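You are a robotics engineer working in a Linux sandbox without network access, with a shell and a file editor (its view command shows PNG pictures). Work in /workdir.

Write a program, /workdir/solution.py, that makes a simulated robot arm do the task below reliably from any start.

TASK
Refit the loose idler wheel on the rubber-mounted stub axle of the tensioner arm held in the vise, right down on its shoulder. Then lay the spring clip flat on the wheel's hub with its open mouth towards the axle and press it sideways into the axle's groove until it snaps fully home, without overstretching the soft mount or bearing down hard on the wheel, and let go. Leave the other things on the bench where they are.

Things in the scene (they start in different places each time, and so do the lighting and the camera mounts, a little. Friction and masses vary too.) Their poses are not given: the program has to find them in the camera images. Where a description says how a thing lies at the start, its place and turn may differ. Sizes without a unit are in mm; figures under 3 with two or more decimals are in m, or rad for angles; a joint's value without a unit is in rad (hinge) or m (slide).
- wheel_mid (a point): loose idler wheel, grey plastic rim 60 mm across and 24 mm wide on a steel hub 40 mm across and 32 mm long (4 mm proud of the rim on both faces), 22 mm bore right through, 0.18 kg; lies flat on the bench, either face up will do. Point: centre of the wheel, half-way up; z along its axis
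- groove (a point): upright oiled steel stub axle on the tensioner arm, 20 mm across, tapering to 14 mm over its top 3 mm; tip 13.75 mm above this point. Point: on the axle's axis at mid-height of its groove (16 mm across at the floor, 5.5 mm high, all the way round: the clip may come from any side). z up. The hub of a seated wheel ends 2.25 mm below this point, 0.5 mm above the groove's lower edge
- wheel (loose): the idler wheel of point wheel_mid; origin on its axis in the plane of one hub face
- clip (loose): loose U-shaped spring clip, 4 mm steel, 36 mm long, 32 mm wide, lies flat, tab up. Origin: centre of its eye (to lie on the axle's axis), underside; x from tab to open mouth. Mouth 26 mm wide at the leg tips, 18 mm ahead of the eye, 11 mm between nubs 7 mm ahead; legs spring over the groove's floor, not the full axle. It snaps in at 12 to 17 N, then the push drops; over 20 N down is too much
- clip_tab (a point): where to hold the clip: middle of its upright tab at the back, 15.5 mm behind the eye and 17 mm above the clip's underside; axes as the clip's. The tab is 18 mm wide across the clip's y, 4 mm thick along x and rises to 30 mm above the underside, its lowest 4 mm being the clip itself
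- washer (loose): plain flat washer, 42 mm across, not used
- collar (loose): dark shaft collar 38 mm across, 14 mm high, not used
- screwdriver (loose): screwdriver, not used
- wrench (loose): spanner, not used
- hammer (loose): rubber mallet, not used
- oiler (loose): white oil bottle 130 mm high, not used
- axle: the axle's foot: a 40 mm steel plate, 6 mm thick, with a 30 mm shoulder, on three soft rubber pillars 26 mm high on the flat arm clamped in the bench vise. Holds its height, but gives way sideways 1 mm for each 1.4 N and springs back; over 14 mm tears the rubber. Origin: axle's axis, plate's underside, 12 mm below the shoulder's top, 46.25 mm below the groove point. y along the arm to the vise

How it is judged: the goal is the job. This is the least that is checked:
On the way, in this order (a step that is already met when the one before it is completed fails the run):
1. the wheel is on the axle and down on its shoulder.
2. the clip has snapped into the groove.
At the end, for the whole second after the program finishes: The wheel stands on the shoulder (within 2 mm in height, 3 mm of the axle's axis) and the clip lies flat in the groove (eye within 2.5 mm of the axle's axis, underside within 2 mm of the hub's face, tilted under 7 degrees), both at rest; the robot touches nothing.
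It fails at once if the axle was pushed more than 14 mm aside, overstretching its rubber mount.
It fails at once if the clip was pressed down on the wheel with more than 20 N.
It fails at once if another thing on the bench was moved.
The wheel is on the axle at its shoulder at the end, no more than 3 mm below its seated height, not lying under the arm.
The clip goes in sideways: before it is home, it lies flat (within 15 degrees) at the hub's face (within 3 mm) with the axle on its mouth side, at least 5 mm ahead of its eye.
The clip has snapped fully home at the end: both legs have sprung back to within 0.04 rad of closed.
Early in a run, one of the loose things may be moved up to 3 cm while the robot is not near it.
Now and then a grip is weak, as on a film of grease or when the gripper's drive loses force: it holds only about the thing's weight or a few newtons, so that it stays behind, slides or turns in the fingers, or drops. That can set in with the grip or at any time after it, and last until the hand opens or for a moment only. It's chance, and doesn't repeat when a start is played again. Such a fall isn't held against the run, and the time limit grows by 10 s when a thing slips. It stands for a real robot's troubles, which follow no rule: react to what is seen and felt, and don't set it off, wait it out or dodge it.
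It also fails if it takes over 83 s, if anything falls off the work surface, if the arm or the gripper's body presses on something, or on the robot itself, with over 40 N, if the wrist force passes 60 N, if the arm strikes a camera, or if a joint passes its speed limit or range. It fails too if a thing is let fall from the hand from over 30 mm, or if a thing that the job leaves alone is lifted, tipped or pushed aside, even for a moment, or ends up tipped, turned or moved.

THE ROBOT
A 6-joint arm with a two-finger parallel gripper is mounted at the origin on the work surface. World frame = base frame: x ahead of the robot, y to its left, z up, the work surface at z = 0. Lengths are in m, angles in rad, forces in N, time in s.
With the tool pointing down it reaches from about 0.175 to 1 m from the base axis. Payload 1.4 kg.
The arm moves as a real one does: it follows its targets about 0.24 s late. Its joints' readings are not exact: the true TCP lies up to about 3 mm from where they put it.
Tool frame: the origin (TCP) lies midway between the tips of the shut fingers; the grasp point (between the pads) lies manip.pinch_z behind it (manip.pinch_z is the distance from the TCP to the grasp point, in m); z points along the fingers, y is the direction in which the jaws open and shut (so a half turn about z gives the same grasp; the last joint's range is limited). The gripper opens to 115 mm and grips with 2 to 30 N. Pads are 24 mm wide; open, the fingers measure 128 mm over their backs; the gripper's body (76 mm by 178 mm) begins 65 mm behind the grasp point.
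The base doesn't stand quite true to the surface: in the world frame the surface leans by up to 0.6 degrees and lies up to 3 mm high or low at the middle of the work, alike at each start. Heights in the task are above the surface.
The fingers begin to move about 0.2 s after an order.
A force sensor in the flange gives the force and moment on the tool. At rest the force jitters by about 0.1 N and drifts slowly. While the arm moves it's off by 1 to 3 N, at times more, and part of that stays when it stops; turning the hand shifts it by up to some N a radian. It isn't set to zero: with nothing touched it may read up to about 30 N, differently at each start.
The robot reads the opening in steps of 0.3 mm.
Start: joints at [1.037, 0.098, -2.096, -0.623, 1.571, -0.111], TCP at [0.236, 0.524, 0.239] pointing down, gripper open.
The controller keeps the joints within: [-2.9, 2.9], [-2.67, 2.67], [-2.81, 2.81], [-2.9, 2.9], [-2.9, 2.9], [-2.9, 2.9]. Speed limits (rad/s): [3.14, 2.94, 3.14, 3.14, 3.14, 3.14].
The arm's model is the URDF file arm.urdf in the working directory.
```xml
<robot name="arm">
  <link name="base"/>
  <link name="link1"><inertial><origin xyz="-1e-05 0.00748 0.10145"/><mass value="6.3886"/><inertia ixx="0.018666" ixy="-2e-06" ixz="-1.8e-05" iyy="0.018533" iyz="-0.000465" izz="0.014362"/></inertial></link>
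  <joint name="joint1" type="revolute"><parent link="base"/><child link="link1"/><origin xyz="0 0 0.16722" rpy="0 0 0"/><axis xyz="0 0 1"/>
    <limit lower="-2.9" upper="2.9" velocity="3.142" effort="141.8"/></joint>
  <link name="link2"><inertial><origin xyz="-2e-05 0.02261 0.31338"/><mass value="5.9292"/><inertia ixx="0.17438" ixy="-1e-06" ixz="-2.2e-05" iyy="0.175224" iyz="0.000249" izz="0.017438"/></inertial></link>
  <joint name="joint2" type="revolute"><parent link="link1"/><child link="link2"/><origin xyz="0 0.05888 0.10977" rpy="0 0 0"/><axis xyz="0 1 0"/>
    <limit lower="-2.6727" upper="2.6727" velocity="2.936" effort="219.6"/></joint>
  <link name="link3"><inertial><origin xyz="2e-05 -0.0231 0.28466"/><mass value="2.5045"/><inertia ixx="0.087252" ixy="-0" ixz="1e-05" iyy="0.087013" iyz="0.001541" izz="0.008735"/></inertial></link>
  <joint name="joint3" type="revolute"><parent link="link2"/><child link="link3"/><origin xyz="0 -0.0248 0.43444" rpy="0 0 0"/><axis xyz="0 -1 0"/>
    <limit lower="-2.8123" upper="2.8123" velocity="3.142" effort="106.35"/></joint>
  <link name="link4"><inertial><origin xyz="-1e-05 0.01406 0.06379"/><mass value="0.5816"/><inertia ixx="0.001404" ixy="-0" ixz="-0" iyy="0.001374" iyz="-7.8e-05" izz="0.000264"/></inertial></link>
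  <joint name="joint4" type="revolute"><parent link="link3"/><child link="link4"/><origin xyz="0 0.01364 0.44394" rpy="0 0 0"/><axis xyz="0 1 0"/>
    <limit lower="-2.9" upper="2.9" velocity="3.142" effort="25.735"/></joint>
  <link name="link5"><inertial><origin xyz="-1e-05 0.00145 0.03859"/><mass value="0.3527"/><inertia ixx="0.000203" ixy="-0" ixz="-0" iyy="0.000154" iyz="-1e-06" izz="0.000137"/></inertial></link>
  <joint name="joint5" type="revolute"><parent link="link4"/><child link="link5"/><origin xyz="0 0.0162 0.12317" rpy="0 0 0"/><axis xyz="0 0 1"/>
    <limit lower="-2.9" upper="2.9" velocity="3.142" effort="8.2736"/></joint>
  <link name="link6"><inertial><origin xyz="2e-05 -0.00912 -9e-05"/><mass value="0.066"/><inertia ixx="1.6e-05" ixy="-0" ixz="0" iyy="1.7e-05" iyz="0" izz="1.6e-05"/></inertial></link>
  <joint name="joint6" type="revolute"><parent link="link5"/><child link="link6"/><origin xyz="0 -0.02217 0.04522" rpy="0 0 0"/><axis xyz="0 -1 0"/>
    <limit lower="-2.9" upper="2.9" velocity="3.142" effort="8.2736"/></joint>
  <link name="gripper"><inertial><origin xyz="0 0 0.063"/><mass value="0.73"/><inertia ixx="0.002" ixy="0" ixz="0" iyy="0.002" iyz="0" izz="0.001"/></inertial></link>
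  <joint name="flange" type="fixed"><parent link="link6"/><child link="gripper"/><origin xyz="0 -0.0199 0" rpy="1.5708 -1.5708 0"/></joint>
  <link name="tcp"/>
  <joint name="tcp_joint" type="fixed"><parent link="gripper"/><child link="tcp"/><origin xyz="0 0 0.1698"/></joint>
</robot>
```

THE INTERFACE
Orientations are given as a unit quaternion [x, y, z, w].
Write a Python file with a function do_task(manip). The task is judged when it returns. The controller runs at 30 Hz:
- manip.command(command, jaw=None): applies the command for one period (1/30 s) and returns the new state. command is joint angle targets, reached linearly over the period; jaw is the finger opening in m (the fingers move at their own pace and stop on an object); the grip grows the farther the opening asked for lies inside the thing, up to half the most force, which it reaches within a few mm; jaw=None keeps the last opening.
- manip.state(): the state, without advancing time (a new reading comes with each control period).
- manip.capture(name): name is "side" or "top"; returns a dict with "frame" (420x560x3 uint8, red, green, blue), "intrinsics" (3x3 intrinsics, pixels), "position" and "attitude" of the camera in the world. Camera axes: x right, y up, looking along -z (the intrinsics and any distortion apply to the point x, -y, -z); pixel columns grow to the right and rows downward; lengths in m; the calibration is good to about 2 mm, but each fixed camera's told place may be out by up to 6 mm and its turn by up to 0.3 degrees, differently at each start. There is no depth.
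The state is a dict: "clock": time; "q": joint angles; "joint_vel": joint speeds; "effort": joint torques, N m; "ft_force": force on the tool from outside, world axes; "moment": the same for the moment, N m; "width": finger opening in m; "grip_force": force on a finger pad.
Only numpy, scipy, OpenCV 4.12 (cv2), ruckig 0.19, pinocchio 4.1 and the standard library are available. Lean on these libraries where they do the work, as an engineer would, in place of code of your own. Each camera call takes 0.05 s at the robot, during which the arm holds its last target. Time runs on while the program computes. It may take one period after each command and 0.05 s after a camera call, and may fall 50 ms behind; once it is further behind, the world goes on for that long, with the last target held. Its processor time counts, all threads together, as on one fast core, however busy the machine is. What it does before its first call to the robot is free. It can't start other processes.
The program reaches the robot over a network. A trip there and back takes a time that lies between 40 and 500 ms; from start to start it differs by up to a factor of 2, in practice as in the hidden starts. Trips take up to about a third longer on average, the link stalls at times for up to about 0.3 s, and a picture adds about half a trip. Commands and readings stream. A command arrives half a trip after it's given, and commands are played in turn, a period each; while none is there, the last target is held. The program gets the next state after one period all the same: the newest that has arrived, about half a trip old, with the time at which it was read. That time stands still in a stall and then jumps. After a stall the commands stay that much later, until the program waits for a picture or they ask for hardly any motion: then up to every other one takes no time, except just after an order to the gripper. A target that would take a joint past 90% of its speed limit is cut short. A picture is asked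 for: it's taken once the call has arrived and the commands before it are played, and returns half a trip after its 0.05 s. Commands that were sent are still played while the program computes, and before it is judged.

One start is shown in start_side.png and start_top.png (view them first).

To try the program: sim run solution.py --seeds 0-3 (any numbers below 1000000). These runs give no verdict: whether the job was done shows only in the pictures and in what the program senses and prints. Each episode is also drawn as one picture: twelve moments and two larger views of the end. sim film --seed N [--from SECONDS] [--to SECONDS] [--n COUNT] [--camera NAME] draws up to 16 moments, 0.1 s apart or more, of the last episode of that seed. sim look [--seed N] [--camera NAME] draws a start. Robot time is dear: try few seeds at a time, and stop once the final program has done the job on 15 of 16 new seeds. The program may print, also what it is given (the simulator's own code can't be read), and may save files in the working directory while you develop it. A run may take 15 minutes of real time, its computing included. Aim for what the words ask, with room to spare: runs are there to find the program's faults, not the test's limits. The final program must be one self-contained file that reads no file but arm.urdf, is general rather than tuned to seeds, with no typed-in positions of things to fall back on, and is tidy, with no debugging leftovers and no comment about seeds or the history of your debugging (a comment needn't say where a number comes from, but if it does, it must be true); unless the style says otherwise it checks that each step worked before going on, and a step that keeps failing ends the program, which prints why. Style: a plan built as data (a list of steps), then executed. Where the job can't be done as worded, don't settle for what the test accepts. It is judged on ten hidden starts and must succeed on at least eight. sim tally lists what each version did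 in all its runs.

View /workdir/start_side.png

View /workdir/start_top.png

```bash
cd /workdir; ls -la; sim --help; sim run --help; sim look --help; sim film --help; nproc; python3 -V
```

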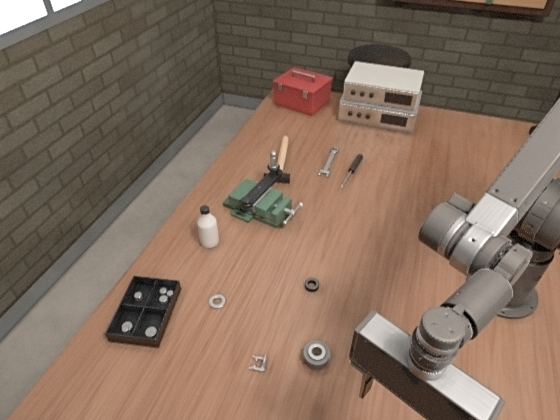

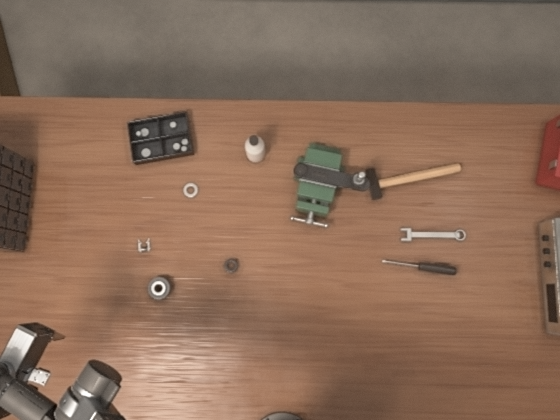

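```text
total 620
drwxr-xr-x  3 agent agent   4096 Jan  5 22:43 .
drwxr-xr-x 23 root  root    4096 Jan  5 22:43 ..
-rw-r--r--  1 agent agent   3050 Jan  1  1970 arm.urdf
drwxr-xr-x  2 agent agent   4096 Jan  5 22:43 pics
-rw-r--r--  1 agent agent 331805 Jan  1  1970 start_side.png
-rw-r--r--  1 agent agent 280688 Jan  1  1970 start_top.png
usage: sim [-h] {run,look,film,tally} ...

positional arguments:
  {run,look,film,tally}

options:
  -h, --help            show this help message and exit
usage: sim run [-h] [--seeds SEEDS] [--film] program

positional arguments:
  program

options:
  -h, --help     show this help message and exit
  --seeds SEEDS
  --film
usage: sim look [-h] [--seed SEED] [--camera CAMERA]

options:
  -h, --help       show this help message and exit
  --seed SEED
  --camera CAMERA
usage: sim film [-h] [--seed SEED] [--from START] [--to STOP] [--n N]
                [--camera CAMERA]

options:
  -h, --help       show this help message and exit
  --seed SEED
  --from START
  --to STOP
  --n N
  --camera CAMERA
4
Python 3.13.15
```

```bash
cd /workdir; ls pics; sim tally; for s in 1 2 3; do sim look --seed $s; done; ls pics; python3 -c "import matplotlib; print(matplotlib.__version__)"; pip list 2>/dev/null
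```

```text
no runs yet
picture: /workdir/pics/look_1.png
picture: /workdir/pics/look_2.png
picture: /workdir/pics/look_3.png
look_1.png
look_2.png
look_3.png
Traceback (most recent call last):
  File "<string>", line 1, in <module>
    import matplotlib; print(matplotlib.__version__)
    ^^^^^^^^^^^^^^^^^
ModuleNotFoundError: No module named 'matplotlib'
```

View /workdir/pics/look_1.png

View /workdir/pics/look_2.png

View /workdir/pics/look_3.png

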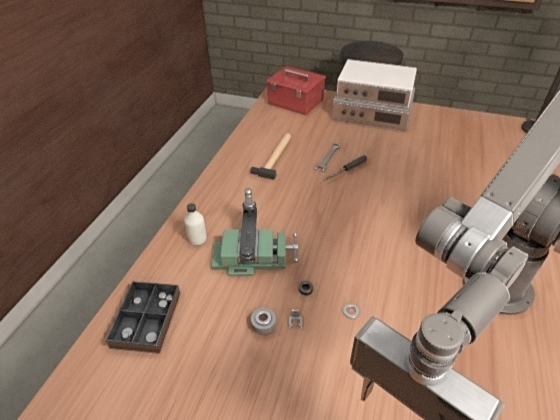

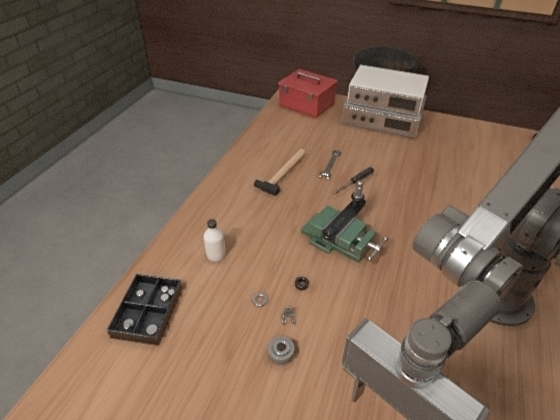

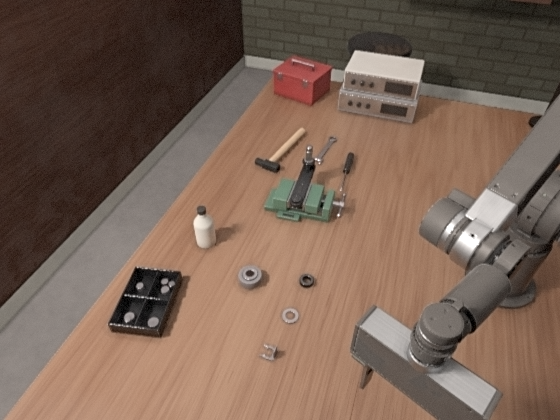

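```bash
cd /workdir; mkdir -p data; cat > grab.py <<'E'
import numpy as np, pickle, time, os
def do_task(manip):
    s=manip.state(); print(s, manip.pinch_z, [a for a in dir(manip) if a[0]!='_'])
    d={'s':s}
    for n in ('top','side'):
        d[n]=[manip.capture(n) for i in range(3)]
        print(n,{k:v for k,v in d[n][0].items() if k!='frame'}, manip.state()['clock'])
    key='%.5f'%d['top'][0]['position'][0]
    pickle.dump(d,open('data/g_%s.pkl'%key,'wb')); print(key)
E
sim run grab.py --seeds 0-11 > grab.log; head -60 grab.log; ls data
```

```text
seed 0: ran (2.18 s)
  peaks (forces smoothed over 0.04 s; joint_speed as a share of its limit): {'wrist_N': 0.02, 'joint_speed': 0.0}
  printed:
    {'clock': 0.0, 'q': array([ 1.03659557,  0.09858879, -2.09713838, -0.6224356 ,  1.57080155,
           -0.11141272]), 'joint_vel': array([ 0.000177  , -0.00029712, -0.00080916, -0.00087031, -0.0002824 ,
           -0.00018658]), 'effort': array([ 1.78933812e-02, -1.76986110e+01,  1.40292856e+01, -2.31562692e+00,
           -1.15871880e-02,  1.79845027e-02]), 'ft_force': array([  4.64970949,   8.63293233, -14.44078094]), 'moment': array([ 0.20815339, -0.26854835, -0.09279826]), 'grip_force': 0.0, 'width': 0.115087} 0.0115 ['Unreachable', 'capture', 'command', 'pinch_z', 'state']
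    top {'intrinsics': array([[480.47137365,   0.        , 272.89118936],
           [  0.        , 480.47137365, 210.72158672],
           [  0.        ,   0.        ,   1.        ]]), 'position': array([0.39227331, 0.00729034, 1.33218719]), 'attitude': array([ 0.05909391, -0.05396312, -0.70114843,  0.70851025])} 0.4417
    side {'intrinsics': array([[424.64277278,   0.        , 282.49970634],
           [  0.        , 424.64277278, 213.23184108],
           [  0.        ,   0.        ,   1.        ]]), 'position': array([0.30669611, 0.81370513, 0.8978374 ]), 'attitude': array([-0.06974973,  0.39106551,  0.90476552, -0.15362975])} 0.85
    0.39227
seed 1: ran (1.97 s)
  peaks (forces smoothed over 0.04 s; joint_speed as a share of its limit): {'wrist_N': 0.02, 'joint_speed': 0.0}
  printed:
    {'clock': 0.0, 'q': array([ 1.0366015 ,  0.09859423, -2.09714666, -0.6224415 ,  1.57080323,
           -0.11139702]), 'joint_vel': array([-2.30945364e-04, -9.55079342e-06, -7.22149344e-04, -6.49339283e-04,
            8.52770987e-04,  3.28143777e-04]), 'effort': array([  0.02763734, -17.7575327 ,  14.05152472,  -2.30895397,
             0.03806586,   0.04185454]), 'ft_force': array([ 1.20165166, -8.44663819, -3.72959506]), 'moment': array([-0.08463839,  0.03861422, -0.104039  ]), 'grip_force': 0.0, 'width': 0.115087} 0.0115 ['Unreachable', 'capture', 'command', 'pinch_z', 'state']
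    top {'intrinsics': array([[480.47137365,   0.        , 272.89118936],
           [  0.        , 480.47137365, 210.72158672],
           [  0.        ,   0.        ,   1.        ]]), 'position': array([0.391639  , 0.0280918 , 1.31421895]), 'attitude': array([ 0.05240066, -0.06394339, -0.69916485,  0.71016472])} 0.325
    side {'intrinsics': array([[424.64277278,   0.        , 282.49970634],
           [  0.        , 424.64277278, 213.23184108],
           [  0.        ,   0.        ,   1.        ]]), 'position': array([0.32317571, 0.81116906, 0.89364777]), 'attitude': array([-0.06252188,  0.39310598,  0.9067619 , -0.13907397])} 0.6583
    0.39164
seed 2: ran (2.07 s)
  peaks (forces smoothed over 0.04 s; joint_speed as a share of its limit): {'wrist_N': 0.02, 'joint_speed': 0.0}
  printed:
    {'clock': 0.0, 'q': array([ 1.03660949,  0.09859443, -2.09714284, -0.62243615,  1.57079677,
           -0.11139226]), 'joint_vel': array([-0.00030451, -0.00037786,  0.00015674, -0.00041194,  0.00056693,
           -0.00062035]), 'effort': array([ 1.80548000e-02, -1.77971405e+01,  1.40275296e+01, -2.31652268e+00,
           -7.51000664e-03, -3.23558844e-02]), 'ft_force': array([ -0.35036292,  -3.04060139, -12.45033413]), 'moment': array([ 0.11814918,  0.16442476, -0.04249292]), 'grip_force': 0.0, 'width': 0.115087} 0.0115 ['Unreachable', 'capture', 'command', 'pinch_z', 'state']
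    top {'intrinsics': array([[480.47137365,   0.        , 272.89118936],
           [  0.        , 480.47137365, 210.72158672],
           [  0.        ,   0.        ,   1.        ]]), 'position': array([ 3.89457544e-01, -5.74845253e-04,  1.31526494e+00]), 'attitude': array([-0.06886773,  0.04368891,  0.70492535, -0.70457702])} 0.3667
    side {'intrinsics': array([[424.64277278,   0.        , 282.49970634],
           [  0.        , 424.64277278, 213.23184108],
           [  0.        ,   0.        ,   1.        ]]), 'position': array([0.3081721 , 0.82202237, 0.90184075]), 'attitude': array([-0.06617509,  0.39491581,  0.90174623, -0.16283767])} 0.75
    0.38946
seed 3: ran (1.98 s)
  peaks (forces smoothed over 0.04 s; joint_speed as a share of its limit): {'wrist_N': 0.02, 'joint_speed': 0.0}
  printed:
    {'clock': 0.0, 'q': array([ 1.03660373,  0.09859337, -2.09714877, -0.62243682,  1.57081122,
           -0.11140015]), 'joint_vel': array([-4.01660213e-04,  1.81204958e-04, -1.53839870e-04, -2.94515503e-04,
            9.29432343e-05, -4.81819378e-04]), 'effort': array([-1.95529181e-02, -1.78636855e+01,  1.40174068e+01, -2.26611188e+00,
            1.36935595e-02, -6.43256938e-03]), 'ft_force': array([4.14064835, 0.13473662, 0.68237416]), 'moment': array([ 0.0008587 , -0.05561968, -0.02258538]), 'grip_force': 0.0, 'width': 0.115087} 0.0115 ['Unreachable', 'capture', 'command', 'pinch_z', 'state']
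    top {'intrinsics': array([[480.47137365,   0.        , 272.89118936],
           [  0.        , 480.47137365, 210.72158672],
           [  0.        ,   0.        ,   1.        ]]), 'position': array([ 0.41835152, -0.00431889,  1.34815947]), 'attitude': array([ 0.04719284, -0.03906096, -0.70074986,  0.71077191])} 0.325
    side {'intrinsics': array([[424.64277278,   0.        , 282.49970634],
           [  0.        , 424.64277278, 213.23184108],
           [  0.        ,   0.        ,   1.        ]]), 'position': array([0.32411564, 0.8242625 , 0.89071273]), 'attitude': array([-0.06049415,  0.38677091,  0.90768725, -0.15117066])} 0.6667
    0.41835
seed 4: ran (2.03 s)
  peaks (forces smoothed over 0.04 s; joint_speed as a share of its limit): {'wrist_N': 0.02, 'joint_speed': 0.0}
  printed:
    {'clock': 0.0, 'q': array([ 1.0366029 ,  0.09859448, -2.09714452, -0.62243207,  1.57080447,
g_0.37650.pkl
g_0.38729.pkl
g_0.38798.pkl
g_0.38946.pkl
g_0.39160.pkl
g_0.39164.pkl
g_0.39227.pkl
g_0.39547.pkl
g_0.40298.pkl
g_0.40637.pkl
g_0.40832.pkl
g_0.41835.pkl
```

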